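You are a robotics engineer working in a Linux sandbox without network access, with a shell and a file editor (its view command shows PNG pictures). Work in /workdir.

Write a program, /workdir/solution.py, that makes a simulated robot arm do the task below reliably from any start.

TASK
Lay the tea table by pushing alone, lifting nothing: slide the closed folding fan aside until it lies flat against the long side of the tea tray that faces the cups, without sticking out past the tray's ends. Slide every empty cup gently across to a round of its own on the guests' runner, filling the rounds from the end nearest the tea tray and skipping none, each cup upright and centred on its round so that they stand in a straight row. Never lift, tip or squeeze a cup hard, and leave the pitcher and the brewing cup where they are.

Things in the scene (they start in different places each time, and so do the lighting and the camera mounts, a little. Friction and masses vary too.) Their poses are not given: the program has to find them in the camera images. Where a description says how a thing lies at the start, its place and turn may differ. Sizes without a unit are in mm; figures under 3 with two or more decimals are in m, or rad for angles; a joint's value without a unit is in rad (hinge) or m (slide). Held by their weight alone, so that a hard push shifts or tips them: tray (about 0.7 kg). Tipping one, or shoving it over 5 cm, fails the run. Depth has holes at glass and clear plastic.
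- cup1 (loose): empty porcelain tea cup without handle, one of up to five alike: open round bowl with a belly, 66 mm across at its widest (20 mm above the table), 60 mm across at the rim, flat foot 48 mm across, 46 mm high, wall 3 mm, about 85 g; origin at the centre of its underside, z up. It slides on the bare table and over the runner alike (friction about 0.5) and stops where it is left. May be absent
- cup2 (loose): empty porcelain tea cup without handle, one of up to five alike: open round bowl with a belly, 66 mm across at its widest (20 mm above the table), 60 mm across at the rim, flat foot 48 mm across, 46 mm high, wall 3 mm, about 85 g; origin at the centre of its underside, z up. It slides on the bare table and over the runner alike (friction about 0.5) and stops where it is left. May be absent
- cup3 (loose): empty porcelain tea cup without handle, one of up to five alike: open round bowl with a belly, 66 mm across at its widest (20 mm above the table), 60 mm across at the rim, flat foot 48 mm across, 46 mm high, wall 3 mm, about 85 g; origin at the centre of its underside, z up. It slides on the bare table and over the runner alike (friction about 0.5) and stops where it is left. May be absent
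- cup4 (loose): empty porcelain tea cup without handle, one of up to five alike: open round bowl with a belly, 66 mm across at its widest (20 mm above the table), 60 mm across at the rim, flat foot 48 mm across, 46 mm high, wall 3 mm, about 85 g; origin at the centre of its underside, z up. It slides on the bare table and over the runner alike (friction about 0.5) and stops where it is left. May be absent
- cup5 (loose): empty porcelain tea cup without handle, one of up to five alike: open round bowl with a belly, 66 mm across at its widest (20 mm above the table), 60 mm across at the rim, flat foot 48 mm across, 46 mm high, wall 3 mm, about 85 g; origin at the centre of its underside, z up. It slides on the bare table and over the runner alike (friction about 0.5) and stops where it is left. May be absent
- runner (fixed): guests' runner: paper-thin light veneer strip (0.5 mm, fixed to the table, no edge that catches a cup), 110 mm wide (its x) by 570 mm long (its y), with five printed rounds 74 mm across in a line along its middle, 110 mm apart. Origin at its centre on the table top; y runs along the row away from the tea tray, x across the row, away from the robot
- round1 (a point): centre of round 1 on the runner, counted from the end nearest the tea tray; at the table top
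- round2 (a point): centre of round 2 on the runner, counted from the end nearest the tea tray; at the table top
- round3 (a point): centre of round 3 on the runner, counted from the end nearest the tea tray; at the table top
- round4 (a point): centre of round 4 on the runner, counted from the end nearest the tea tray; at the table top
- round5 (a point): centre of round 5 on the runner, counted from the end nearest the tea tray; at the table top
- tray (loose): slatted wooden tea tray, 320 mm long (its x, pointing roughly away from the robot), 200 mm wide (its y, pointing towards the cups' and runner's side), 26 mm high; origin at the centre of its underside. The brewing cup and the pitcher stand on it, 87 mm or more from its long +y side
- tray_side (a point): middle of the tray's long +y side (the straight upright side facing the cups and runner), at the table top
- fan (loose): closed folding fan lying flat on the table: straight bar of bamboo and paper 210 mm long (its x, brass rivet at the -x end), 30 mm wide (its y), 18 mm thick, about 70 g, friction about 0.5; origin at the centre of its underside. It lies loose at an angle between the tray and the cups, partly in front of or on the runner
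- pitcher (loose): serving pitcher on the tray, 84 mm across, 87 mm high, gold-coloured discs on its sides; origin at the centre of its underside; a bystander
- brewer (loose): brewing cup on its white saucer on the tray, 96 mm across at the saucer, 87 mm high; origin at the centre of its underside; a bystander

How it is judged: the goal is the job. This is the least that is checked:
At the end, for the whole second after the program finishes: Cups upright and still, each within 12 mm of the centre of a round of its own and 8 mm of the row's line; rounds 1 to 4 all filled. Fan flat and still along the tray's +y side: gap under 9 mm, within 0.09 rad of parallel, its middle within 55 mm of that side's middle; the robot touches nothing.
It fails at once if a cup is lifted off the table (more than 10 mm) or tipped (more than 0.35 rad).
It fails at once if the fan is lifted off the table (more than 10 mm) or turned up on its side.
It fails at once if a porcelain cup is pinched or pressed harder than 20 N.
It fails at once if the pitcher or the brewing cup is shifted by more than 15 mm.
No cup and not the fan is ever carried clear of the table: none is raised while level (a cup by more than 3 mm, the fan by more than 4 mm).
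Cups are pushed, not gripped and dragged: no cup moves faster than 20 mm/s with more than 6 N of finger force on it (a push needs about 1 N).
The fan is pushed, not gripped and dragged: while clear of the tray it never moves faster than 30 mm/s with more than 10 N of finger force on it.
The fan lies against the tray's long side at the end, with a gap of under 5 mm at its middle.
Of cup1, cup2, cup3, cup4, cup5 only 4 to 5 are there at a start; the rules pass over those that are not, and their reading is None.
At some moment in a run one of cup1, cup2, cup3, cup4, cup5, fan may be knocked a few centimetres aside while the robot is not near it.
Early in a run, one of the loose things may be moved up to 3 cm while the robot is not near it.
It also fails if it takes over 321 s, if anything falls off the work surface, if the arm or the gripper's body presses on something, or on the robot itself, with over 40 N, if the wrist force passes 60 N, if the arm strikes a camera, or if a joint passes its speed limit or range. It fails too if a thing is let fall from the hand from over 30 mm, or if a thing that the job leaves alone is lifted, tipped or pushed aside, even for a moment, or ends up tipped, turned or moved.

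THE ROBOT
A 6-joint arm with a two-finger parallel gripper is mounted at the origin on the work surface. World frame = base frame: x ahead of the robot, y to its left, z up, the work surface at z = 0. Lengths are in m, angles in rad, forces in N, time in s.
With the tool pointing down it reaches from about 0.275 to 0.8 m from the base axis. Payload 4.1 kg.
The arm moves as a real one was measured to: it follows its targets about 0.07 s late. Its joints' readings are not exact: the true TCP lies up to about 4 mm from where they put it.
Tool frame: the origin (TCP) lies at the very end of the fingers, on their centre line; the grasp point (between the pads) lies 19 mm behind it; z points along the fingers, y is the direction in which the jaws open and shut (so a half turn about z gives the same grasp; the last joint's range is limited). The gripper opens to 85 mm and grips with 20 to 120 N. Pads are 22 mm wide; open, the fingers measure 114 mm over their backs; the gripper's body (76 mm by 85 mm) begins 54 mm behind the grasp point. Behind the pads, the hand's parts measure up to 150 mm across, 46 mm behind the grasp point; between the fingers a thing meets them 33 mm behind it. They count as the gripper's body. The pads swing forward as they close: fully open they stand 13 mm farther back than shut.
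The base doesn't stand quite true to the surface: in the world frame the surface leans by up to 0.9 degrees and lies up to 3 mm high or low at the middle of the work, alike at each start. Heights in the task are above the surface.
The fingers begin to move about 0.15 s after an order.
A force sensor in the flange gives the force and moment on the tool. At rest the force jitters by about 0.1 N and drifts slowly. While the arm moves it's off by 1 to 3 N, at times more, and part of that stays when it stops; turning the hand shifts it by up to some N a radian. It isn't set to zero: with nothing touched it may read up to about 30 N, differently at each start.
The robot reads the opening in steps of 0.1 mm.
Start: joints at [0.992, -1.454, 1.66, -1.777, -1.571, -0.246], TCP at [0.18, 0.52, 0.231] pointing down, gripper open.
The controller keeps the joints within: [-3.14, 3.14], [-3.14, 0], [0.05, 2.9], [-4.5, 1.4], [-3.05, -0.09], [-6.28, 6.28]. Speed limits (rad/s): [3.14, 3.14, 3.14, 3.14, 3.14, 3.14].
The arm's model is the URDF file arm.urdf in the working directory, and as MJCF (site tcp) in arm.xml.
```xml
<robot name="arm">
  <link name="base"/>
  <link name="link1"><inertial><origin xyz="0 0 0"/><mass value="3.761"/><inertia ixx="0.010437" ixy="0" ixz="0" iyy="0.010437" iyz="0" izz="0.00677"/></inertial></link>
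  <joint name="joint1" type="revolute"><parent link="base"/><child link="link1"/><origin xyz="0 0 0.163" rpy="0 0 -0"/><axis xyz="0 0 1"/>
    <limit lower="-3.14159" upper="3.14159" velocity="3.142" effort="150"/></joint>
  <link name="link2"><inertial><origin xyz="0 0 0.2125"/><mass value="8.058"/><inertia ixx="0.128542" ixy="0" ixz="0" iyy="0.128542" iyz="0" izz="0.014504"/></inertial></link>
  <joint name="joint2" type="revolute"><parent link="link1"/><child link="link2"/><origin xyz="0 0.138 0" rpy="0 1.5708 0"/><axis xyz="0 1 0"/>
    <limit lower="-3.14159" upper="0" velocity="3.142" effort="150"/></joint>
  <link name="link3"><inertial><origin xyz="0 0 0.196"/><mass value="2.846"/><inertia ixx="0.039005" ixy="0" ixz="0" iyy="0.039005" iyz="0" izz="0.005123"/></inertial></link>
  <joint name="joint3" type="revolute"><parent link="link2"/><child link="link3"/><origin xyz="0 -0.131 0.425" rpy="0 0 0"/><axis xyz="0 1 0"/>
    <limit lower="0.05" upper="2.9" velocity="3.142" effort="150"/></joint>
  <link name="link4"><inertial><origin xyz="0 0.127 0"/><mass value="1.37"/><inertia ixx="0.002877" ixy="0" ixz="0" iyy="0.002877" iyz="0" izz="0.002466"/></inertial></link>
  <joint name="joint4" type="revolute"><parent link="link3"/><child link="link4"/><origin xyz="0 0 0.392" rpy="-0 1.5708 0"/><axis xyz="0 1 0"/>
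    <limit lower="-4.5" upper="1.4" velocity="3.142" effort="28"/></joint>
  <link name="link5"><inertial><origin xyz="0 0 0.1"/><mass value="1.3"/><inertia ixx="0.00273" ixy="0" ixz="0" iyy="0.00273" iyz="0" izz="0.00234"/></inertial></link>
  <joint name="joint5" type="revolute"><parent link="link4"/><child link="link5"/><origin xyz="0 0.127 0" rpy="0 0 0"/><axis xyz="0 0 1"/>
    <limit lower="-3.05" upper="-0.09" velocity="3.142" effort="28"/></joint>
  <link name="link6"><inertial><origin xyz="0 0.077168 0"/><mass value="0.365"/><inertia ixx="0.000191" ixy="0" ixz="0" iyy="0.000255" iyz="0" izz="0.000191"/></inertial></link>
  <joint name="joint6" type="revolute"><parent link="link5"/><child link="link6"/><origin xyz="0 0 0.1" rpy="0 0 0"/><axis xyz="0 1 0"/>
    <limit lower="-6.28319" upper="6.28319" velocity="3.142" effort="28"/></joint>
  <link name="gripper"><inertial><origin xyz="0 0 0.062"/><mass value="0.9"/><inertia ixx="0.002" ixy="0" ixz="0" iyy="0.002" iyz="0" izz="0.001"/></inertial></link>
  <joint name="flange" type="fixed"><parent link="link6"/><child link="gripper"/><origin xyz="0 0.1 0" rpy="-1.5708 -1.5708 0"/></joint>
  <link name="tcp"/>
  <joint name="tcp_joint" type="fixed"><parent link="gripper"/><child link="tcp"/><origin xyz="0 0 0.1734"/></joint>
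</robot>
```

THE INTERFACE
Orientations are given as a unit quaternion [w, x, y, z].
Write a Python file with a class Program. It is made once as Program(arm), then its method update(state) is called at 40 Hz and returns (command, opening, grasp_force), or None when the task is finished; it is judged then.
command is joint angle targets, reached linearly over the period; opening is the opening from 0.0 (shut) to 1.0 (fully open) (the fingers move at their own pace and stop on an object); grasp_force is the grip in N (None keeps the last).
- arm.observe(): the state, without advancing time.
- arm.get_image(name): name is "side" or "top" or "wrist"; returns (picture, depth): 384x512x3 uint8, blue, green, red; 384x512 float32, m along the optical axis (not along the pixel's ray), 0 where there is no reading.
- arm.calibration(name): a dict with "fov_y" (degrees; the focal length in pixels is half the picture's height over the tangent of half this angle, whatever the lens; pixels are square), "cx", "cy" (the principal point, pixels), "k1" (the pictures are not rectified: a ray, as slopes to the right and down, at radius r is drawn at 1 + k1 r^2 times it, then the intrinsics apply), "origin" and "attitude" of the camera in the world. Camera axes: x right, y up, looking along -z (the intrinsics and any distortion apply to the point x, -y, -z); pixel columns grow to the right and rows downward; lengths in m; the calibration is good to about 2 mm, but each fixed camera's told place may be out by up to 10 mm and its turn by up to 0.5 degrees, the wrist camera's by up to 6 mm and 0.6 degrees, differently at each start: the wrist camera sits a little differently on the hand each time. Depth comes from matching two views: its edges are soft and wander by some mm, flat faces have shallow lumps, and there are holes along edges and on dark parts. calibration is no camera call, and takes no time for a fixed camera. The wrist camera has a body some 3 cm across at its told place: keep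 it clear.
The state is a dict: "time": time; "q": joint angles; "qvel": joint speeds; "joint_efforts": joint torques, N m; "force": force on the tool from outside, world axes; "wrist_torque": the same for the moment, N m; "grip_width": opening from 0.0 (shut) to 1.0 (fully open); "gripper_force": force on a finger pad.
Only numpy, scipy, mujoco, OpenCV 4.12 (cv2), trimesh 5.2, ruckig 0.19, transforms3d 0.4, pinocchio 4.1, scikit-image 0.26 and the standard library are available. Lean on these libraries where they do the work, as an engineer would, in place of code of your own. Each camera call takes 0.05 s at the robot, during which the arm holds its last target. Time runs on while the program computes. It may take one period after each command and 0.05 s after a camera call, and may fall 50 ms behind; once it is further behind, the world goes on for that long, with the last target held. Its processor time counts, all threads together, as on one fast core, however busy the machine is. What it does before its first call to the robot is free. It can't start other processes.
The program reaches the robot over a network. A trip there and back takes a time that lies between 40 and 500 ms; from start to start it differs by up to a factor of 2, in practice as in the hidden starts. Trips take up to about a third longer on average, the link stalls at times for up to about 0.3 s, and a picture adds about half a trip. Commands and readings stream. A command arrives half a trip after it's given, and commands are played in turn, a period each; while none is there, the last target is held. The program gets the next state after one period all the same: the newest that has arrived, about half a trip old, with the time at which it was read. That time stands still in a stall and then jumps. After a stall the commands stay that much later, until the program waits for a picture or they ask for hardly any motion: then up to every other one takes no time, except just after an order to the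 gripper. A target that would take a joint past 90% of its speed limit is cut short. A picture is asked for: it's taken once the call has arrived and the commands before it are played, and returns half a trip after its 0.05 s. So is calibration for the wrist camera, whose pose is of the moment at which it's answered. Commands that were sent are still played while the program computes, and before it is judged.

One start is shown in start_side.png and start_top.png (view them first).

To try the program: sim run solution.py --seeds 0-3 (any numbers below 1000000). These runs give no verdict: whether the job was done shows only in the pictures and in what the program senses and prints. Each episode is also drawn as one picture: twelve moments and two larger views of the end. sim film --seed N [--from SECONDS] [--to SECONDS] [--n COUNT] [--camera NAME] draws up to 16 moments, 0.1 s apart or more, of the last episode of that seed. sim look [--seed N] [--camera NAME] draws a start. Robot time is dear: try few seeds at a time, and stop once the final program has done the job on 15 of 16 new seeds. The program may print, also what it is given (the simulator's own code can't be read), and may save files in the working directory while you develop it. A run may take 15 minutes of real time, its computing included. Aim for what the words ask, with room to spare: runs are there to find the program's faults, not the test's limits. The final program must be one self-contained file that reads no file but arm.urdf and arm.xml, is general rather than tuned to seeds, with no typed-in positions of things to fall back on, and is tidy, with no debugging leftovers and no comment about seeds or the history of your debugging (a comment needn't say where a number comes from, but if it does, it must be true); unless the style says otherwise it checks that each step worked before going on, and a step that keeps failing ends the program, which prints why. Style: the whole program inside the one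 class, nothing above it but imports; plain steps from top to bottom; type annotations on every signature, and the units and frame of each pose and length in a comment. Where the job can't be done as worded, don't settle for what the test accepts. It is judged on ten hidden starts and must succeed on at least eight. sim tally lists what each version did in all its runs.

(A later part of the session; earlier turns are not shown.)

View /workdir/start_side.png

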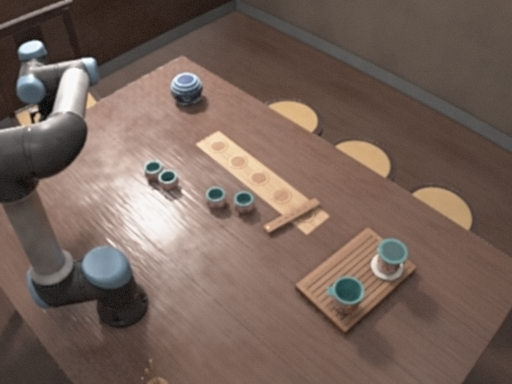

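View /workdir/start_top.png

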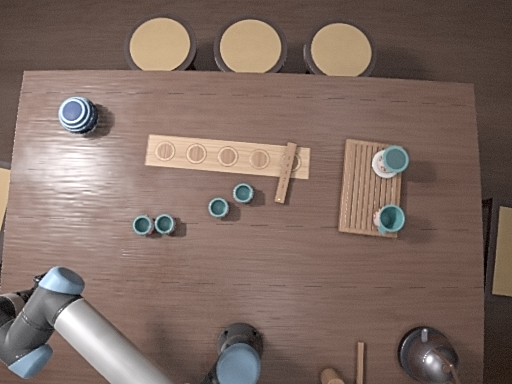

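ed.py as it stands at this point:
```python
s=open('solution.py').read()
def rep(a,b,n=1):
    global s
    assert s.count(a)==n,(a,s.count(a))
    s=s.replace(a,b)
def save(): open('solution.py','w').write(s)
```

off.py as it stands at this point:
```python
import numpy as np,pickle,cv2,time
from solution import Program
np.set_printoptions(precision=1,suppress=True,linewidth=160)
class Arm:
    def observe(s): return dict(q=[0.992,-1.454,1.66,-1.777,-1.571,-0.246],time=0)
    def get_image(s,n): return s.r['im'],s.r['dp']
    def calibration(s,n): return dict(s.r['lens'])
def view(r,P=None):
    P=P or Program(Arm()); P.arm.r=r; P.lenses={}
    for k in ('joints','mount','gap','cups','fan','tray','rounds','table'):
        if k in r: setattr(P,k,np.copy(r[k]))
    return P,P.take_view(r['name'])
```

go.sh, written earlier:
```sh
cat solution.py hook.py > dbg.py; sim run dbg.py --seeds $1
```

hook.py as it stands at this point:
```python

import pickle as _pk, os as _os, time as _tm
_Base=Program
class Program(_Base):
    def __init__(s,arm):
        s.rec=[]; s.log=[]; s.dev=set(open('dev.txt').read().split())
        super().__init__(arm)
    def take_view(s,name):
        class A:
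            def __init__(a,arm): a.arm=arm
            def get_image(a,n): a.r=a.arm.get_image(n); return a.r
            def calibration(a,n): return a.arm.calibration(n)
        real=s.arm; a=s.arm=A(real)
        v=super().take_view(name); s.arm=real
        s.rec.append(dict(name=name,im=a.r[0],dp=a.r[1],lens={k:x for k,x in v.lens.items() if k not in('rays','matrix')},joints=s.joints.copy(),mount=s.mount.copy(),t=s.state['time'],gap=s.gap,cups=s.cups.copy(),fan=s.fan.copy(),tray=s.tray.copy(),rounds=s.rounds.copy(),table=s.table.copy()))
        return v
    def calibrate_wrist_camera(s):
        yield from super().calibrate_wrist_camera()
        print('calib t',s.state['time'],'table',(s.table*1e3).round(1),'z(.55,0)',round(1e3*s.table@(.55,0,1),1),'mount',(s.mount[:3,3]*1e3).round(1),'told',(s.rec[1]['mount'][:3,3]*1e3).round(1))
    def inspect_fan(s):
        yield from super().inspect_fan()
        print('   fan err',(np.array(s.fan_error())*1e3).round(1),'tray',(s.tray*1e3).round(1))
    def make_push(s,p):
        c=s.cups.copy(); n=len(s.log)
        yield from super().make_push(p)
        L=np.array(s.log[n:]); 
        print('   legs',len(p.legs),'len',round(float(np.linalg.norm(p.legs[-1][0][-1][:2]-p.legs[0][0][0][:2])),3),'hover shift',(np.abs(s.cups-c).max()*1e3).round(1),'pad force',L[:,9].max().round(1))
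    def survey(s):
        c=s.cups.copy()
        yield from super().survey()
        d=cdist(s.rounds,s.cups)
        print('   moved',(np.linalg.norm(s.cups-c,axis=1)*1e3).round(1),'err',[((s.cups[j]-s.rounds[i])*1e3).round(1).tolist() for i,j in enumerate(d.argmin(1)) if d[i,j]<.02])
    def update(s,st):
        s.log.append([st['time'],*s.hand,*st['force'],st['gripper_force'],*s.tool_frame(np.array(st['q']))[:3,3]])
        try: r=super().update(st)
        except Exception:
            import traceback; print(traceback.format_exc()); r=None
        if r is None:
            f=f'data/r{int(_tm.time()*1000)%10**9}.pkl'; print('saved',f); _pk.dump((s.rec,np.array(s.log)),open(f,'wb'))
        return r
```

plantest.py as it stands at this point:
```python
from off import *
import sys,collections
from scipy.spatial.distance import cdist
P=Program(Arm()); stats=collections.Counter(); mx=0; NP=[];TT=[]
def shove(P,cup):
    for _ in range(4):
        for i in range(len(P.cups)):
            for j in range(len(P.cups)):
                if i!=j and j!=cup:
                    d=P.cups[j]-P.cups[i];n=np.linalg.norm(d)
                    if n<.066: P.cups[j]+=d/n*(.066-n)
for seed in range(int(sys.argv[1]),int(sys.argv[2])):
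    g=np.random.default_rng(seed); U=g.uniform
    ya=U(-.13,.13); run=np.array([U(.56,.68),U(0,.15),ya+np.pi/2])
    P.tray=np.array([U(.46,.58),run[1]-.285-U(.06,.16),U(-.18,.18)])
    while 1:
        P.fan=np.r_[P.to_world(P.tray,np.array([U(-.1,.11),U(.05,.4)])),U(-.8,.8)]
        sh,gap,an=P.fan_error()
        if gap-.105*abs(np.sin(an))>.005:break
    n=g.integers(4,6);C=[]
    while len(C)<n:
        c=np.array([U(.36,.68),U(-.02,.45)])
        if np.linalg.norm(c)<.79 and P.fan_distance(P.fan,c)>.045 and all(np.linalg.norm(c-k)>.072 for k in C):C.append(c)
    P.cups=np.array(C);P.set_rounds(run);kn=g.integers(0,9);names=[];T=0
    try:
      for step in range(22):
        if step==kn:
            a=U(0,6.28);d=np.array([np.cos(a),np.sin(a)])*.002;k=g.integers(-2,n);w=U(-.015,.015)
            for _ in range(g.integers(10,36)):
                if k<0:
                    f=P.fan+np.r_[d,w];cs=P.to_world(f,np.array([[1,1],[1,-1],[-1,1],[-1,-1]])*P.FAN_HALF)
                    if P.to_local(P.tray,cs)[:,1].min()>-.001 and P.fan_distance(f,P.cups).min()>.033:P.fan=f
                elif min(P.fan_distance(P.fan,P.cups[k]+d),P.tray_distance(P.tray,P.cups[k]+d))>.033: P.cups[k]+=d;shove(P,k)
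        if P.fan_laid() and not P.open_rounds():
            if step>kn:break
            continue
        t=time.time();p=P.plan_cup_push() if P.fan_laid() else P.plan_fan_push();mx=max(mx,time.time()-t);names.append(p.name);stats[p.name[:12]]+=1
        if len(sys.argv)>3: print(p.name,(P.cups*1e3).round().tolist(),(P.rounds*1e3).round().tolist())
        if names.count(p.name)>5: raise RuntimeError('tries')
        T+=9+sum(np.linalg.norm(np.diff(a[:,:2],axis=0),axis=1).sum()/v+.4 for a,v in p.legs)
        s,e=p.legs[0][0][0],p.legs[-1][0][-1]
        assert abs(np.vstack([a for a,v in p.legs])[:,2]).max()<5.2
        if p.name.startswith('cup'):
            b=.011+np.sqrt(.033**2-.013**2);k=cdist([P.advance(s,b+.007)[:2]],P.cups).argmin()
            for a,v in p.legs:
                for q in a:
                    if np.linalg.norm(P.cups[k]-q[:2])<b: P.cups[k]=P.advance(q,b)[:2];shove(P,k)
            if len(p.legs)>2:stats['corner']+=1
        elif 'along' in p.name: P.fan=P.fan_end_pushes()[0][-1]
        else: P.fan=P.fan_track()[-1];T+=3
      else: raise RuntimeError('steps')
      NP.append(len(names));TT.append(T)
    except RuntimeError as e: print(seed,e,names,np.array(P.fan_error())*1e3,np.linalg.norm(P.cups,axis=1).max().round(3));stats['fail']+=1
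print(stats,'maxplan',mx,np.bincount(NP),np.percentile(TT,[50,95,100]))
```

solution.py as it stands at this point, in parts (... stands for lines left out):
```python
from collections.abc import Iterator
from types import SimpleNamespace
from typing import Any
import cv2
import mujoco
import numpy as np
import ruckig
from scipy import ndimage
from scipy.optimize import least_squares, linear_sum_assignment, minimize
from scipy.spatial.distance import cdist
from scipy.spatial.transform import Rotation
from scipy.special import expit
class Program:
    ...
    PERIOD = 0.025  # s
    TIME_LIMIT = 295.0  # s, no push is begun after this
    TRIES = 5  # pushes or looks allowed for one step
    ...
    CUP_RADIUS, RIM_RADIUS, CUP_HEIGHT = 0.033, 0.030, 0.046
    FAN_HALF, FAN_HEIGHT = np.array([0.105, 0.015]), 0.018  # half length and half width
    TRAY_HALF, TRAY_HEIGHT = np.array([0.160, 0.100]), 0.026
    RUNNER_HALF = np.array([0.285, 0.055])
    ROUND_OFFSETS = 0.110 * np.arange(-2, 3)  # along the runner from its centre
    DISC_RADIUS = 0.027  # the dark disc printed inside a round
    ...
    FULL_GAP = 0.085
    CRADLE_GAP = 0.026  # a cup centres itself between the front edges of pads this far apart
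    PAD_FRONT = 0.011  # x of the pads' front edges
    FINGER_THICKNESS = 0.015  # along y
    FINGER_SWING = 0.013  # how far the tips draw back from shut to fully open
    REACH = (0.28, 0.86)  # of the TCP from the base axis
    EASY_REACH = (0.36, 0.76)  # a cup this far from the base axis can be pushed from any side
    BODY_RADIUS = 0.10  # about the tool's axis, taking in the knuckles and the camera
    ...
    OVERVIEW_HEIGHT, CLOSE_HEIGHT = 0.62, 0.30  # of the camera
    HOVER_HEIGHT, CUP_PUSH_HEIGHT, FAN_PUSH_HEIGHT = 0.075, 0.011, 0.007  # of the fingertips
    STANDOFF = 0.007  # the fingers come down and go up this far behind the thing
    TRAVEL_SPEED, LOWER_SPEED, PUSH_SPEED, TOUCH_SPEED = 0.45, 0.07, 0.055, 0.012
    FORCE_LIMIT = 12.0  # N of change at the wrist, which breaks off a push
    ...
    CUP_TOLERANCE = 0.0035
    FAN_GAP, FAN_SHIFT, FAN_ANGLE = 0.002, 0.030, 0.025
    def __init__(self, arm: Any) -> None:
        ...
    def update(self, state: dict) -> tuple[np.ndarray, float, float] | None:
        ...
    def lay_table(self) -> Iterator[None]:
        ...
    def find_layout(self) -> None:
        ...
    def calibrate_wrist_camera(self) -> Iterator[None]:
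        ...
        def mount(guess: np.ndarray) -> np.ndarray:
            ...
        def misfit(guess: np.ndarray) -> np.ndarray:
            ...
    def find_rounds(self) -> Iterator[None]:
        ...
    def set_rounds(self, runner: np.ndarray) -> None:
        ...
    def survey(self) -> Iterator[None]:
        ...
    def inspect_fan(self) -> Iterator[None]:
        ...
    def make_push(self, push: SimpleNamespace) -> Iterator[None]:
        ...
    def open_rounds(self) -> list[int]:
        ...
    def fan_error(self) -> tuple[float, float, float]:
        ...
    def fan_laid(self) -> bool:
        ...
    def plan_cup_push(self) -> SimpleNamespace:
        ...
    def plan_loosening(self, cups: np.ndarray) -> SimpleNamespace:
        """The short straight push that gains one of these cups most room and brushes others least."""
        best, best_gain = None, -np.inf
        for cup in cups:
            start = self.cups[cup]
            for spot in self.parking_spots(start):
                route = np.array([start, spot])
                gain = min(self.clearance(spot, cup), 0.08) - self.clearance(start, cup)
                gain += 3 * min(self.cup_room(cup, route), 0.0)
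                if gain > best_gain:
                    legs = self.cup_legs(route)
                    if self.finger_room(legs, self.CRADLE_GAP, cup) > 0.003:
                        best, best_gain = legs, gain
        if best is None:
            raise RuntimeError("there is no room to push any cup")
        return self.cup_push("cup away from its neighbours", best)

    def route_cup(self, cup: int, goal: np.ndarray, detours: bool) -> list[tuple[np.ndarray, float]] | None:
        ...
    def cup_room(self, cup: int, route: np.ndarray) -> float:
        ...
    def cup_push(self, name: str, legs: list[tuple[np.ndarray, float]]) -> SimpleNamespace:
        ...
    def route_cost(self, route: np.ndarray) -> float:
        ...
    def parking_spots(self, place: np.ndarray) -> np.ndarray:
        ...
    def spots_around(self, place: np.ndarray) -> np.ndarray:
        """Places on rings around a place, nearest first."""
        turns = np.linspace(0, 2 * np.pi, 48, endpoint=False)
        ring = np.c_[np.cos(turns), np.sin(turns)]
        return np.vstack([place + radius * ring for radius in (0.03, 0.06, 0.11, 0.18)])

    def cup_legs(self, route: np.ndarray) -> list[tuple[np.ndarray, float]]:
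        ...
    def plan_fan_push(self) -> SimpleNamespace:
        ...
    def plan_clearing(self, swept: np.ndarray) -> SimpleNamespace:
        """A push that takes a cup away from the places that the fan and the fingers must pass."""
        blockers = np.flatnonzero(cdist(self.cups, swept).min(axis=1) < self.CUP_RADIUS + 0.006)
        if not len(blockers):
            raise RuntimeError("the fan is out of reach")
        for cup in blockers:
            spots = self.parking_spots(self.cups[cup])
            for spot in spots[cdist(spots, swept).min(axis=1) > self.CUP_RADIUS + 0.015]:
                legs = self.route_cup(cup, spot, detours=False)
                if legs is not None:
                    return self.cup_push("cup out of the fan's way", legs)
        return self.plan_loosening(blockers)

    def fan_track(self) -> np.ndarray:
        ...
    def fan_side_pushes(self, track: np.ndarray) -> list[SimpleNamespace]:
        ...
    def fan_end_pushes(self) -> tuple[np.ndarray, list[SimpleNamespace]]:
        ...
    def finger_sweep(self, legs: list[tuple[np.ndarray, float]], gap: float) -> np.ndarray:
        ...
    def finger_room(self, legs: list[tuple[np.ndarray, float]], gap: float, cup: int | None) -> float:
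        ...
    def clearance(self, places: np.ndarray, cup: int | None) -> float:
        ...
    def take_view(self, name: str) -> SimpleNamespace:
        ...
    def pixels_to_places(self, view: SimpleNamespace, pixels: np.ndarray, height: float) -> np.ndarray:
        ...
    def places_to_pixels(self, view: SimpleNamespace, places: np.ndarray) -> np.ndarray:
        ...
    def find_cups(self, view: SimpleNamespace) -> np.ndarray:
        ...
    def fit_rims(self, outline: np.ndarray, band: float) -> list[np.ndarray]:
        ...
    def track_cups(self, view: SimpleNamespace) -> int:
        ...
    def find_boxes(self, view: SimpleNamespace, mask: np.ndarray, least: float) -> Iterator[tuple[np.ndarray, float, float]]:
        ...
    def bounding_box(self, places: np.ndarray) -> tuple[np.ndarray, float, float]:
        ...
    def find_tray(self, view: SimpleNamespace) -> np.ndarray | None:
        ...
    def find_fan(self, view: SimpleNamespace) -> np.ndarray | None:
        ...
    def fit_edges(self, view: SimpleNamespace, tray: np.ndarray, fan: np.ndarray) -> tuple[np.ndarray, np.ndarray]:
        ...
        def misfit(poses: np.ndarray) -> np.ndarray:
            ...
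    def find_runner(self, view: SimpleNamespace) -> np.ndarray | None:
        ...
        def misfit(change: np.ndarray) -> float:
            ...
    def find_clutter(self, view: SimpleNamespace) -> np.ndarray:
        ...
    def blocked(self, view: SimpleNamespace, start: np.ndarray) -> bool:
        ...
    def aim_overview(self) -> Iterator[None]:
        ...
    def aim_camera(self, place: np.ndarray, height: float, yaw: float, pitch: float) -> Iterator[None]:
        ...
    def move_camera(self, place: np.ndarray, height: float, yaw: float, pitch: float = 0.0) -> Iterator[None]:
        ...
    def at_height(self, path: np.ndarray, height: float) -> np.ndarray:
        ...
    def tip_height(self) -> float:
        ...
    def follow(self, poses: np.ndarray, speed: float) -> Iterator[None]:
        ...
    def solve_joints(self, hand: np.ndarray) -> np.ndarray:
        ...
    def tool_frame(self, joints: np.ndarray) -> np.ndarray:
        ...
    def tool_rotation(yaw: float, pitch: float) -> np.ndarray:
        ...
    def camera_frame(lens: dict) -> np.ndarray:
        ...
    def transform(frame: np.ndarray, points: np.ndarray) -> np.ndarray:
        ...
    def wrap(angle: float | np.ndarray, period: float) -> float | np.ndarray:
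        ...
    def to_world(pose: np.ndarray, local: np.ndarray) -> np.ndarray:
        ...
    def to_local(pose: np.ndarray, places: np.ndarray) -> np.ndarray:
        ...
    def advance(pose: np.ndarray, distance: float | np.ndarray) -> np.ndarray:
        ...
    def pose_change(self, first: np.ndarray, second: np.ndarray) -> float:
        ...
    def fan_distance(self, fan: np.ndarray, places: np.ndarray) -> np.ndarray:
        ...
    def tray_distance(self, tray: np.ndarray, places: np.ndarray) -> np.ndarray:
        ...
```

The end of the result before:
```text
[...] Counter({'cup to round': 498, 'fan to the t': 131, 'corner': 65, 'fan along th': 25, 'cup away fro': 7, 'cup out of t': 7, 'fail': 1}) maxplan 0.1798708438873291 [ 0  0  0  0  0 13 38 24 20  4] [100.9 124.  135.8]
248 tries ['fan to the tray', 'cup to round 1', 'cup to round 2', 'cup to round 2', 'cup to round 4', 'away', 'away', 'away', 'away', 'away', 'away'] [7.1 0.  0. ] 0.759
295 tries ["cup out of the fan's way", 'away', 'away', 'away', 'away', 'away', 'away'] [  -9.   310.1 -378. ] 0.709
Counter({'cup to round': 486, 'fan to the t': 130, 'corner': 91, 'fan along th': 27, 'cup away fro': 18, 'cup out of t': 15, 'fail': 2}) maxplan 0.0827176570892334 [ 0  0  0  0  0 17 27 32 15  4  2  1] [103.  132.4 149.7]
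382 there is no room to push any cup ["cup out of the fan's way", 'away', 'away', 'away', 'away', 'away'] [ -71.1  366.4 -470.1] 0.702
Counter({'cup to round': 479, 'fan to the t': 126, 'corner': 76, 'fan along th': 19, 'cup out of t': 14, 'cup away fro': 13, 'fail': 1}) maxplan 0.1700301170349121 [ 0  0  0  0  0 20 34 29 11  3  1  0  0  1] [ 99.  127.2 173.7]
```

```bash
cd /workdir; for s in 5 29 191 295 382; do python plantest.py $s $((s+1)) v 2>/dev/null| grep -B1 -m3 -E "^cup away|no room" | cut -c1-260; echo; done
```

```text
cup to round 4 [[663.0, 465.0], [630.0, 164.0], [666.0, -32.0], [674.0, -142.0]] [[674.0, -142.0], [666.0, -32.0], [657.0, 77.0], [648.0, 187.0]]
cup away from its neighbours [[663.0, 465.0], [648.0, 187.0], [666.0, -32.0], [674.0, -142.0]] [[674.0, -142.0], [666.0, -32.0], [657.0, 77.0], [648.0, 187.0]]
cup away from its neighbours [[604.0, 458.0], [648.0, 187.0], [666.0, -32.0], [674.0, -142.0]] [[674.0, -142.0], [666.0, -32.0], [657.0, 77.0], [648.0, 187.0]]
cup away from its neighbours [[585.0, 481.0], [648.0, 187.0], [666.0, -32.0], [674.0, -142.0]] [[674.0, -142.0], [666.0, -32.0], [657.0, 77.0], [648.0, 187.0]]

cup to round 4 [[608.0, -31.0], [674.0, 385.0], [595.0, -141.0], [629.0, 178.0]] [[595.0, -141.0], [608.0, -31.0], [621.0, 78.0], [634.0, 187.0]]
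cup away from its neighbours [[608.0, -31.0], [674.0, 385.0], [595.0, -141.0], [634.0, 187.0]] [[595.0, -141.0], [608.0, -31.0], [621.0, 78.0], [634.0, 187.0]]
cup away from its neighbours [[608.0, -31.0], [647.0, 396.0], [595.0, -141.0], [634.0, 187.0]] [[595.0, -141.0], [608.0, -31.0], [621.0, 78.0], [634.0, 187.0]]
cup away from its neighbours [[608.0, -31.0], [632.0, 422.0], [595.0, -141.0], [634.0, 187.0]] [[595.0, -141.0], [608.0, -31.0], [621.0, 78.0], [634.0, 187.0]]

cup to round 5 [[642.0, 124.0], [553.0, 441.0], [586.0, 289.0], [682.0, -203.0], [655.0, 15.0]] [[682.0, -203.0], [669.0, -94.0], [655.0, 15.0], [642.0, 124.0], [628.0, 233.0]]
cup away from its neighbours [[642.0, 124.0], [569.0, 462.0], [628.0, 233.0], [682.0, -203.0], [655.0, 15.0]] [[682.0, -203.0], [669.0, -94.0], [655.0, 15.0], [642.0, 124.0], [628.0, 233.0]]
cup away from its neighbours [[642.0, 124.0], [599.0, 462.0], [628.0, 233.0], [682.0, -203.0], [655.0, 15.0]] [[682.0, -203.0], [669.0, -94.0], [655.0, 15.0], [642.0, 124.0], [628.0, 233.0]]
cup away from its neighbours [[642.0, 124.0], [581.0, 486.0], [628.0, 233.0], [682.0, -203.0], [655.0, 15.0]] [[682.0, -203.0], [669.0, -94.0], [655.0, 15.0], [642.0, 124.0], [628.0, 233.0]]

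cup out of the fan's way [[362.0, 378.0], [499.0, 440.0], [480.0, 80.0], [423.0, 137.0], [438.0, -16.0]] [[547.0, -75.0], [557.0, 35.0], [568.0, 144.0], [578.0, 254.0], [588.0, 363.0]]
cup away from its neighbours [[362.0, 378.0], [499.0, 440.0], [480.0, 80.0], [423.0, 137.0], [412.0, -1.0]] [[547.0, -75.0], [557.0, 35.0], [568.0, 144.0], [578.0, 254.0], [588.0, 363.0]]
cup away from its neighbours [[362.0, 378.0], [499.0, 440.0], [510.0, 84.0], [423.0, 137.0], [412.0, -1.0]] [[547.0, -75.0], [557.0, 35.0], [568.0, 144.0], [578.0, 254.0], [588.0, 363.0]]
cup away from its neighbours [[362.0, 378.0], [499.0, 440.0], [537.0, 72.0], [423.0, 137.0], [412.0, -1.0]] [[547.0, -75.0], [557.0, 35.0], [568.0, 144.0], [578.0, 254.0], [588.0, 363.0]]

cup out of the fan's way [[628.0, 128.0], [651.0, 223.0], [576.0, 401.0], [549.0, 179.0], [540.0, -1.0]] [[610.0, -96.0], [616.0, 14.0], [623.0, 123.0], [630.0, 233.0], [636.0, 343.0]]
cup away from its neighbours [[628.0, 128.0], [651.0, 223.0], [576.0, 401.0], [549.0, 179.0], [384.0, 89.0]] [[610.0, -96.0], [616.0, 14.0], [623.0, 123.0], [630.0, 233.0], [636.0, 343.0]]
cup away from its neighbours [[629.0, 127.0], [651.0, 223.0], [576.0, 401.0], [573.0, 161.0], [384.0, 89.0]] [[610.0, -96.0], [616.0, 14.0], [623.0, 123.0], [630.0, 233.0], [636.0, 343.0]]
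cup away from its neighbours [[600.0, 119.0], [651.0, 223.0], [576.0, 401.0], [560.0, 171.0], [384.0, 89.0]] [[610.0, -96.0], [616.0, 14.0], [623.0, 123.0], [630.0, 233.0], [636.0, 343.0]]
```

```bash
cd /workdir; python - <<'E'
from ed import *
rep("for radius in (0.03, 0.06, 0.11, 0.18)])","for radius in (0.03, 0.06, 0.11, 0.18, 0.27, 0.38)])")
rep("""        blockers = np.flatnonzero(cdist(self.cups, swept).min(axis=1) < self.CUP_RADIUS + 0.006)
        if not len(blockers):
            raise RuntimeError("the fan is out of reach")
        for cup in blockers:
            spots = self.parking_spots(self.cups[cup])
            for spot in spots[cdist(spots, swept).min(axis=1) > self.CUP_RADIUS + 0.015]:
""","""        distance = cdist(self.cups, swept).min(axis=1)
        blockers = np.flatnonzero(distance < self.CUP_RADIUS + 0.006)
        if not len(blockers):
            raise RuntimeError("the fan is out of reach")
        for cup in np.argsort(distance):  # if the nearest is hemmed in, its neighbour goes first
            spots = self.parking_spots(self.cups[cup])
            wanted = self.CUP_RADIUS + 0.015 if cup in blockers else distance[cup] + 0.07
            for spot in spots[cdist(spots, swept).min(axis=1) > wanted]:
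""")
rep("""                gain += 3 * min(self.cup_room(cup, route), 0.0)
""","""                gain += 3 * min(self.cup_room(cup, route), 0.0) - 0.2 * self.route_cost(route)
""")
save()
s=open('hook.py').read()
s=s.replace("    def update(s,st):","""    def lay_table(s):
        yield from super().lay_table()
        if 'touch' in s.dev:
            for gap,xy in ((.085,(.42,-.1)),(.026,(.45,.35))):
                s.gap=gap; p=np.array([*xy,0.]); 
                yield from s.follow(s.at_height(p,.08),.45); yield from s.follow(s.at_height(p,.006),.07); yield from [None]*30
                f0=s.state['force'][2]; out=[]
                for h in np.arange(.0055,-.006,-.0005):
                    yield from s.follow(s.at_height(p,h),.02); yield from [None]*24
                    out.append((round(h*1e3,1),round(s.state['force'][2]-f0,1)))
                    if out[-1][1]>3: break
                print('touch',gap,np.array(out[-3:]).tolist())
                yield from s.follow(s.at_height(p,.08),.1)
    def update(s,st):""")
s=s.replace("        c=s.cups.copy(); n=len(s.log)\n","        c=s.cups.copy(); n=len(s.log); s.yaw=p.legs[-1][0][-1][2]; s.nm=p.name\n        if p.name=='fan to the tray': print('   planned',(s.to_local(s.tray,s.fan_track()[-1,:2])*1e3).round(1))\n")
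s=s.replace("        print('   moved'","""        if getattr(s,'nm','').startswith('cup to round'):
            i=int(s.nm[-1])-1; print('   along/lat',(s.to_local(np.r_[s.rounds[i],s.yaw],s.cups[d[i].argmin()])*1e3).round(1),'yaw',round(s.yaw,2)); s.nm=''
        if np.sort(np.linalg.norm(s.cups-c,axis=1))[-1]>.002: print('   moved'""").replace(",'err',[((s.cups[j]-s.rounds[i])*1e3).round(1).tolist() for i,j in enumerate(d.argmin(1)) if d[i,j]<.02])",".tolist())")
open('hook.py','w').write(s)
E
export OMP_NUM_THREADS=1; for i in 0 1 2 3; do python plantest.py ${i}00 $((i+1))00 > pt$i.txt 2>&1 & done; wait; cat pt?.txt | sed 's/cup away from its neighbours/away/g'; echo touch > dev.txt; sh go.sh 1,2,5
```

```text
Counter({'cup to round': 493, 'fan to the t': 133, 'corner': 83, 'fan along th': 23, 'cup out of t': 9}) maxplan 0.08119750022888184 [ 0  0  0  0  2 17 29 32 13  7] [100.8 131.6 141.2]
Counter({'cup to round': 499, 'fan to the t': 131, 'corner': 68, 'fan along th': 25, 'cup out of t': 6}) maxplan 0.20428252220153809 [ 0  0  0  0  0 13 40 24 19  4] [101.2 123.9 135.8]
Counter({'cup to round': 492, 'fan to the t': 131, 'corner': 91, 'fan along th': 27, 'cup out of t': 20}) maxplan 0.12302303314208984 [ 0  0  0  0  0 18 27 32 16  4  3] [102.8 132.4 148.9]
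353 tries ["cup out of the fan's way", "cup out of the fan's way", "cup out of the fan's way", "cup out of the fan's way", "cup out of the fan's way", "cup out of the fan's way"] [ -97.7  356.7 -292.3] 0.785
382 tries ["cup out of the fan's way", "cup out of the fan's way", "cup out of the fan's way", "cup out of the fan's way", "cup out of the fan's way", "cup out of the fan's way"] [ -71.1  366.4 -470.1] 0.755
Counter({'cup to round': 473, 'fan to the t': 125, 'corner': 77, 'cup out of t': 23, 'fan along th': 19, 'fail': 2}) maxplan 0.08997368812561035 [ 0  0  0  0  0 20 35 28 14  0  1] [ 98.3 123.4 146.5]
seed 1: ran (142.82 s, 0.47 s of it while the program computed)
  peaks (forces smoothed over 0.04 s; joint_speed as a share of its limit): {'wrist_N': 15.47, 'joint_speed': 0.65}
  printed:
    calib t 10.2333 table [ 9.9 -1.9 -2.5] z(.55,0) 2.9 mount [  78.4   17.3 -141.9] told [  76.1   13.5 -143.3]
       moved [17.6, 15.1, 17.2, 15.6]
       fan err [ 71.5 174.4 442.1] tray [ 480.8 -270.8  -25.6]
     15.9 s: fan to the tray
       planned [42.6 30. ]
       legs 3 len 0.164 hover shift 0.0 pad force 0.1
       fan err [42.3 15.1 -4. ] tray [ 480.5 -270.7  -25.9]
     29.4 s: fan along the tray
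       legs 2 len 0.049 hover shift 0.0 pad force 0.1
       moved [0.2, 68.0, 0.0, 0.4]
       fan err [ -0.3  16.  -12.3] tray [ 480.7 -270.9  -25. ]
     41.9 s: fan to the tray
       planned [-0.3 15. ]
       legs 3 len 0.024 hover shift 0.0 pad force 1.3
       fan err [-0.1  0.3 -0. ] tray [ 480.9 -270.7  -25.4]
     52.9 s: cup to round 1
       legs 5 len 0.297 hover shift 1.1 pad force 0.1
       along/lat [-1.9 -2.4] yaw -1.15
       moved [0.1, 297.7, 0.1, 1.0]
     70.5 s: cup to round 2
       legs 2 len 0.278 hover shift 0.9 pad force 0.2
       along/lat [-2.2  0. ] yaw -0.68
       moved [0.1, 0.2, 0.9, 267.8]
     83.2 s: cup to round 3
       legs 2 len 0.147 hover shift 0.3 pad force 0.1
       along/lat [-1.2 -1.3] yaw -1.36
       moved [139.3, 0.1, 0.4, 0.1]
     93.7 s: cup to round 4
       legs 2 len 0.178 hover shift 0.5 pad force 0.1
       along/lat [-1.6 -0.3] yaw -0.49
       moved [0.1, 0.0, 168.8, 0.1]
       fan err [-0.1  0.4  0.3] tray [ 480.9 -270.7  -25.7]
    Laid. Cups [3.3 2.2 1.8 1.6] mm off their rounds; fan 0.4 mm from the tray, -0 mm off its middle, 0.000 rad off parallel.
    touch 0.085 [[0.5, 0.1], [-0.0, 1.2], [-0.5, 13.4]]
    touch 0.026 [[1.0, 0.7], [0.5, 1.1], [-0.0, 8.9]]
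    saved data/r214481979.pkl
seed 2: ran (132.94 s, 0.28 s of it while the program computed)
  peaks (forces smoothed over 0.04 s; joint_speed as a share of its limit): {'wrist_N': 17.25, 'joint_speed': 0.65}
  printed:
    calib t 9.7583 table [ 9.8 -1.7 -2. ] z(.55,0) 3.4 mount [  80.9   12.8 -143.2] told [  76.1   13.5 -143.3]
       moved [7.9, 7.3, 6.4, 7.0]
       fan err [  9.2 245.2 470.3] tray [ 489.2 -258.4 -109.3]
     15.2 s: fan to the tray
       planned [ 0.5 15. ]
       legs 3 len 0.249 hover shift 0.0 pad force 1.3
       fan err [0.2 0.4 1.5] tray [ 489.4 -258.2 -110.8]
     30.6 s: cup to round 1
       legs 2 len 0.237 hover shift 1.7 pad force 0.3
       along/lat [-2.5  1. ] yaw -0.97
       moved [0.3, 1.9, 226.9, 0.2]
     42.2 s: cup to round 2
       legs 2 len 0.265 hover shift 0.7 pad force 0.2
       along/lat [-1.7  0.1] yaw -1.31
       moved [0.5, 256.1, 0.0, 0.1]
       fan err [-28.6  36.4   1.2] tray [ 489.5 -258.5 -109.8]
     57.8 s: fan to the tray
       planned [-17.3  15. ]
       legs 3 len 0.045 hover shift 0.0 pad force 1.6
       fan err [-17.7   0.5   1.6] tray [ 489.8 -258.3 -111.8]
     68.9 s: cup to round 3
       legs 2 len 0.326 hover shift 0.7 pad force 0.2
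       along/lat [-1.2  0.5] yaw -1.02
       moved [0.1, 0.2, 0.1, 317.8]
     82.7 s: cup to round 4
       legs 2 len 0.155 hover shift 0.1 pad force 0.1
       along/lat [-0.4 -1.4] yaw -1.87
       moved [148.0, 0.0, 0.1, 0.1]
       fan err [-17.2   0.5   0. ] tray [ 489.5 -258.2 -110.1]
    Laid. Cups [2.4 1.6 1.4 1.3] mm off their rounds; fan 0.5 mm from the tray, -17 mm off its middle, 0.000 rad off parallel.
    touch 0.085 [[-0.0, -0.5], [-0.5, 1.4], [-1.0, 13.8]]
    touch 0.026 [[0.5, -0.1], [-0.0, -0.1], [-0.5, 7.2]]
    saved data/r214466669.pkl
seed 5: ran (164.6 s, 0.38 s of it while the program computed)
  peaks (forces smoothed over 0.04 s; joint_speed as a share of its limit): {'wrist_N': 9.96, 'joint_speed': 0.63}
  printed:
    calib t 10.0333 table [ 9.4 -1.3 -2. ] z(.55,0) 3.1 mount [  72.2   11.6 -145.4] told [0. 0. 0.]
       fan err [  78.4   96.3 -228.2] tray [ 488.1 -338.6 -111.8]
     15.5 s: fan to the tray
       planned [47. 30.]
       legs 3 len 0.096 hover shift 0.0 pad force 0.2
       fan err [46.5 15.5 -5.5] tray [ 488.7 -338.6 -113.4]
     27.7 s: fan along the tray
       legs 2 len 0.053 hover shift 0.0 pad force 0.1
       fan err [  0.6  16.7 -10.6] tray [ 488.5 -338.7 -113.3]
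     40.3 s: fan to the tray
       planned [ 0.6 15. ]
       legs 3 len 0.024 hover shift 0.0 pad force 1.9
       fan err [1.  0.6 3.4] tray [ 488.  -338.3 -111.9]
     51.2 s: cup to round 1
       legs 5 len 0.392 hover shift 0.7 pad force 0.3
       along/lat [-3.3 -1. ] yaw -1.06
       moved [0.2, 0.4, 0.4, 0.7, 387.3]
     68.6 s: cup to round 2
       legs 2 len 0.367 hover shift 0.7 pad force 0.2
       along/lat [-3.  -0.2] yaw -0.92
       moved [0.2, 0.2, 0.4, 356.3, 0.0]
     82.9 s: cup to round 1
       legs 2 len 0.011 hover shift 1.7 pad force 0.2
       along/lat [-1.9  0.4] yaw -0.78
       moved [0.1, 0.1, 0.1, 2.2, 0.9]
     90.5 s: cup to round 3
       legs 2 len 0.217 hover shift 0.4 pad force 0.3
       along/lat [-1.9  0.2] yaw -1.03
       moved [0.1, 208.3, 0.1, 0.2, 0.1]
    102.1 s: cup to round 4
       legs 2 len 0.295 hover shift 0.5 pad force 0.2
       along/lat [-2.1 -1.2] yaw -0.94
       moved [0.5, 0.1, 285.9, 0.2, 0.1]
    115.4 s: cup to round 5
       legs 2 len 0.145 hover shift 0.5 pad force 0.1
       along/lat [-1.  -2.2] yaw -1.1
       moved [136.3, 0.2, 0.1, 0.2, 0.2]
       fan err [ 0.9  0.5 -0.9] tray [ 488.5 -338.5 -109.7]
    Laid. Cups [2.  2.7 1.7 2.2 2.4] mm off their rounds; fan 0.5 mm from the tray, 1 mm off its middle, -0.001 rad off parallel.
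    touch 0.085 [[0.5, -0.6], [-0.0, -0.3], [-0.5, 6.0]]
    touch 0.026 [[0.5, 0.0], [-0.0, 0.7], [-0.5, 8.7]]
    saved data/r214492051.pkl
seed 1 drawn, picture: /workdir/pics/film_5_1.png
seed 2 drawn, picture: /workdir/pics/film_5_2.png
seed 5 drawn, picture: /workdir/pics/film_5_5.png
3 run
```

```bash
cd /workdir; : > dev.txt; cat > t2.py <<'E'
from off import *
import sys
from scipy.spatial.distance import cdist
R,L=pickle.load(open(sys.argv[1],'rb'))
for i,r in enumerate(R):
    P,v=view(r)
    c,t,f,ru=P.find_cups(v),P.find_tray(v),P.find_fan(v),P.find_runner(v)
    S=lambda o:None if o is None else (o*1e3).ravel()
    if r['name']=='top': print(i,'top',len(c),S(t),S(f),S(ru));print([(S(a),round(b,3),round(c,3)) for a,b,c in P.find_boxes(v,(v.height>.01)&(v.height<.022),.014)]);continue
    if i<7: continue
    d=cdist(R[-1]['rounds'],c) if len(c) else np.ones((1,1))
    print(i,'h %.2f'%v.frame[2,3],len(c),'tray',S(t),'fan',S(f),'run',S(ru),[(k+1,S(c[j]-R[-1]['rounds'][k]).round(1).tolist()) for k,j in enumerate(d.argmin(1)) if d[k,j]<.01])
E
python t2.py data/r214492051.pkl;python t2.py data/r214466669.pkl
```

View /workdir/pics/film_5_5.png

```text
0 top 5 [ 487.3 -335.7 -128.7] None [ 630.1   61.6 1512. ]
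[(array([ 548.2, -228. , -313.9]), 0.155, 0.031)]
1 top 5 [ 486.8 -336.9 -122.3] None [ 630.1   61.6 1511.6]
[(array([ 550.7, -227.1, -344.5]), 0.158, 0.034)]
2 top 5 [ 485.5 -337.4 -116.8] [ 574.8 -235.7 -305.5] [ 630.1   61.6 1511.5]
[(array([ 574.8, -235.7, -305.5]), 0.207, 0.033)]
7 h 0.62 5 tray None fan None run [ 633.7   60.7 1519. ] []
8 h 0.62 5 tray [ 487.3 -334.9 -116. ] fan [ 578.4 -237.8 -344.4] run [ 630.8   62.4 1516.6] []
9 h 0.62 5 tray [ 485.4 -334.7 -104.9] fan [ 579.1 -237.7 -323.6] run [ 630.8   62.4 1516.6] []
10 h 0.30 0 tray [ 487.5 -338.5 -113.7] fan [ 579.7 -235.7 -351.3] run None []
11 h 0.30 0 tray None fan [ 578.5 -236.7 -340.2] run None []
12 h 0.21 0 tray None fan [ 579.3 -236.4 -340.7] run None []
13 h 0.62 5 tray [ 487.5 -335.2 -118.5] fan [ 537.6 -314.5 -116.1] run [ 630.8   62.5 1516.4] []
14 h 0.30 0 tray [ 488.5 -338.9 -111.8] fan [ 539.6 -314.  -111.9] run None []
15 h 0.22 0 tray None fan None run None []
16 h 0.62 5 tray [ 487.1 -333.6 -104.7] fan [ 489.  -309.6 -108.5] run [ 630.8   62.5 1516.6] []
17 h 0.30 0 tray [ 488.7 -338.9 -114. ] fan [ 493.1 -307.  -126.7] run None []
18 h 0.21 0 tray [ 485.6 -336.8 -121.4] fan [ 492.4 -307.1 -129.6] run None []
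19 h 0.62 5 tray [ 488.1 -334.6 -118.2] fan [ 489.1 -322.6 -114.8] run [ 630.8   62.5 1516.6] []
20 h 0.30 0 tray [ 488.  -338.3 -113.3] fan [ 490.9 -323.8 -115.7] run None []
21 h 0.22 2 tray None fan None run None []
22 h 0.62 5 tray [ 486.9 -334.9 -110.8] fan [ 490.1 -321.9 -121.1] run [ 630.8   62.5 1516.6] [(1, [-2.5, 2.4])]
23 h 0.22 3 tray None fan None run None []
24 h 0.62 5 tray [ 486.1 -335.2 -107.9] fan [ 491.1 -322.6 -118.1] run [ 630.8   62.6 1516.6] [(1, [-2.5, 2.5]), (2, [-2.0, 2.2])]
25 h 0.22 2 tray None fan None run None [(1, [-1.5, 0.8]), (2, [-0.3, 0.9])]
26 h 0.62 5 tray [ 486.7 -335.1 -109.7] fan [ 489.  -323.2 -109. ] run [ 630.8   62.6 1516.5] [(1, [-1.0, 1.6]), (2, [-2.1, 2.2])]
27 h 0.22 1 tray None fan None run None []
28 h 0.62 5 tray [ 487.2 -334.9 -118.8] fan [ 490.8 -322.4 -107.5] run [ 630.6   62.8 1516.7] [(1, [-1.1, 1.7]), (2, [-2.2, 2.3]), (3, [-0.8, 1.7])]
29 h 0.22 2 tray None fan None run None []
30 h 0.62 5 tray [ 486.1 -334.7 -107.9] fan [ 490.1 -322.2 -119.5] run [ 630.8   62.8 1516.4] [(1, [-1.1, 1.8]), (2, [-2.0, 2.3]), (3, [-0.7, 1.8]), (4, [-2.3, 1.0])]
31 h 0.22 1 tray None fan None run None []
32 h 0.62 5 tray [ 486.8 -334.7 -112.9] fan [ 490.7 -322.5 -104.7] run [ 630.8   63.  1516.3] [(1, [-1.0, 1.7]), (2, [-2.1, 2.1]), (3, [-0.5, 1.7]), (4, [-2.2, 1.0]), (5, [-2.4, -0.1])]
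33 h 0.30 0 tray [ 488.8 -338.3 -108.2] fan [ 490.6 -323.4 -108.3] run None []
34 h 0.62 5 tray [ 487.7 -336.  -110.3] fan [ 488.2 -322.3 -107.9] run [ 631.    63.4 1516.5] [(1, [-1.2, 1.6]), (2, [-1.8, 1.9]), (3, [-0.3, 1.7]), (4, [-2.0, 1.0]), (5, [-2.4, -0.1])]
0 top 4 [ 493.9 -255.1 -102.6] [529.7  -1.3 343.3] [ 573.4  102.7 1469.4]
[(array([529.7,  -1.3, 343.3]), 0.205, 0.034)]
7 h 0.62 4 tray [ 489.  -254.6 -114.2] fan [525.6  -0.8 366.7] run [ 566.6  101.7 1470.5] []
8 h 0.30 0 tray [ 489.5 -257.8 -106.5] fan None run None []
9 h 0.30 2 tray None fan [526.5  -1.  363.3] run [ 567.2  100.7 1470.2] []
10 h 0.21 0 tray None fan [526.9   0.4 362.9] run None []
11 h 0.62 4 tray [ 488.2 -255.  -109.2] fan [ 488.7 -242.4 -112.3] run [ 566.5  101.7 1470.3] []
12 h 0.30 0 tray [ 489.4 -257.9 -111.3] fan [ 491.4 -242.9 -110.5] run None []
13 h 0.22 2 tray None fan None run None []
14 h 0.62 4 tray [ 488.2 -254.5 -105.4] fan [ 489.  -241.5 -120.8] run [ 566.5  101.7 1470.5] [(1, [-0.6, 2.6])]
15 h 0.22 2 tray None fan None run None []
16 h 0.62 4 tray [ 488.5 -254.1 -113.4] fan [ 464.  -204.4 -117.3] run [ 566.5  101.8 1470.5] [(1, [-0.6, 2.6]), (2, [-0.4, 1.7])]
17 h 0.30 1 tray [ 489.5 -258.6 -113.5] fan [ 466.3 -203.1 -108.3] run None [(1, [-0.1, 0.9])]
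18 h 0.30 1 tray None fan [ 466.9 -204.4 -108.2] run None [(1, [0.0, 1.1])]
19 h 0.21 0 tray None fan [ 467.7 -203.2 -109.3] run None []
20 h 0.62 4 tray [ 488.  -254.5 -107.9] fan [ 472.6 -239.9 -123.2] run [ 566.5  101.8 1470.3] [(1, [-0.6, 2.5]), (2, [-0.4, 1.7])]
21 h 0.30 1 tray [ 489.8 -257.9 -111.8] fan [ 472.8 -241.4 -112.9] run None [(1, [0.1, 1.0])]
22 h 0.22 1 tray None fan None run None []
23 h 0.62 4 tray [ 488.3 -254.6 -111. ] fan [ 471.7 -240.  -107.1] run [ 566.6  102.  1470.2] [(1, [-0.6, 2.7]), (2, [-0.3, 1.7]), (3, [-0.2, 1.3])]
24 h 0.22 1 tray None fan None run None []
25 h 0.62 4 tray [ 487.5 -254.8  -97.5] fan [ 472.1 -240.9 -109.3] run [ 566.6  101.8 1470.2] [(1, [-0.5, 2.7]), (2, [-0.3, 1.7]), (3, [-0.2, 1.4]), (4, [-1.2, 0.8])]
26 h 0.30 1 tray [ 489.3 -258.2 -112. ] fan [ 473.3 -241.2 -108.1] run None [(1, [0.1, 0.8])]
27 h 0.62 4 tray [ 488.2 -255.6 -104.7] fan [ 472.4 -240.2 -110.8] run [ 566.7  101.9 1470.2] [(1, [-0.5, 2.3]), (2, [-0.1, 1.6]), (3, [0.1, 1.4]), (4, [-1.0, 0.8])]
```

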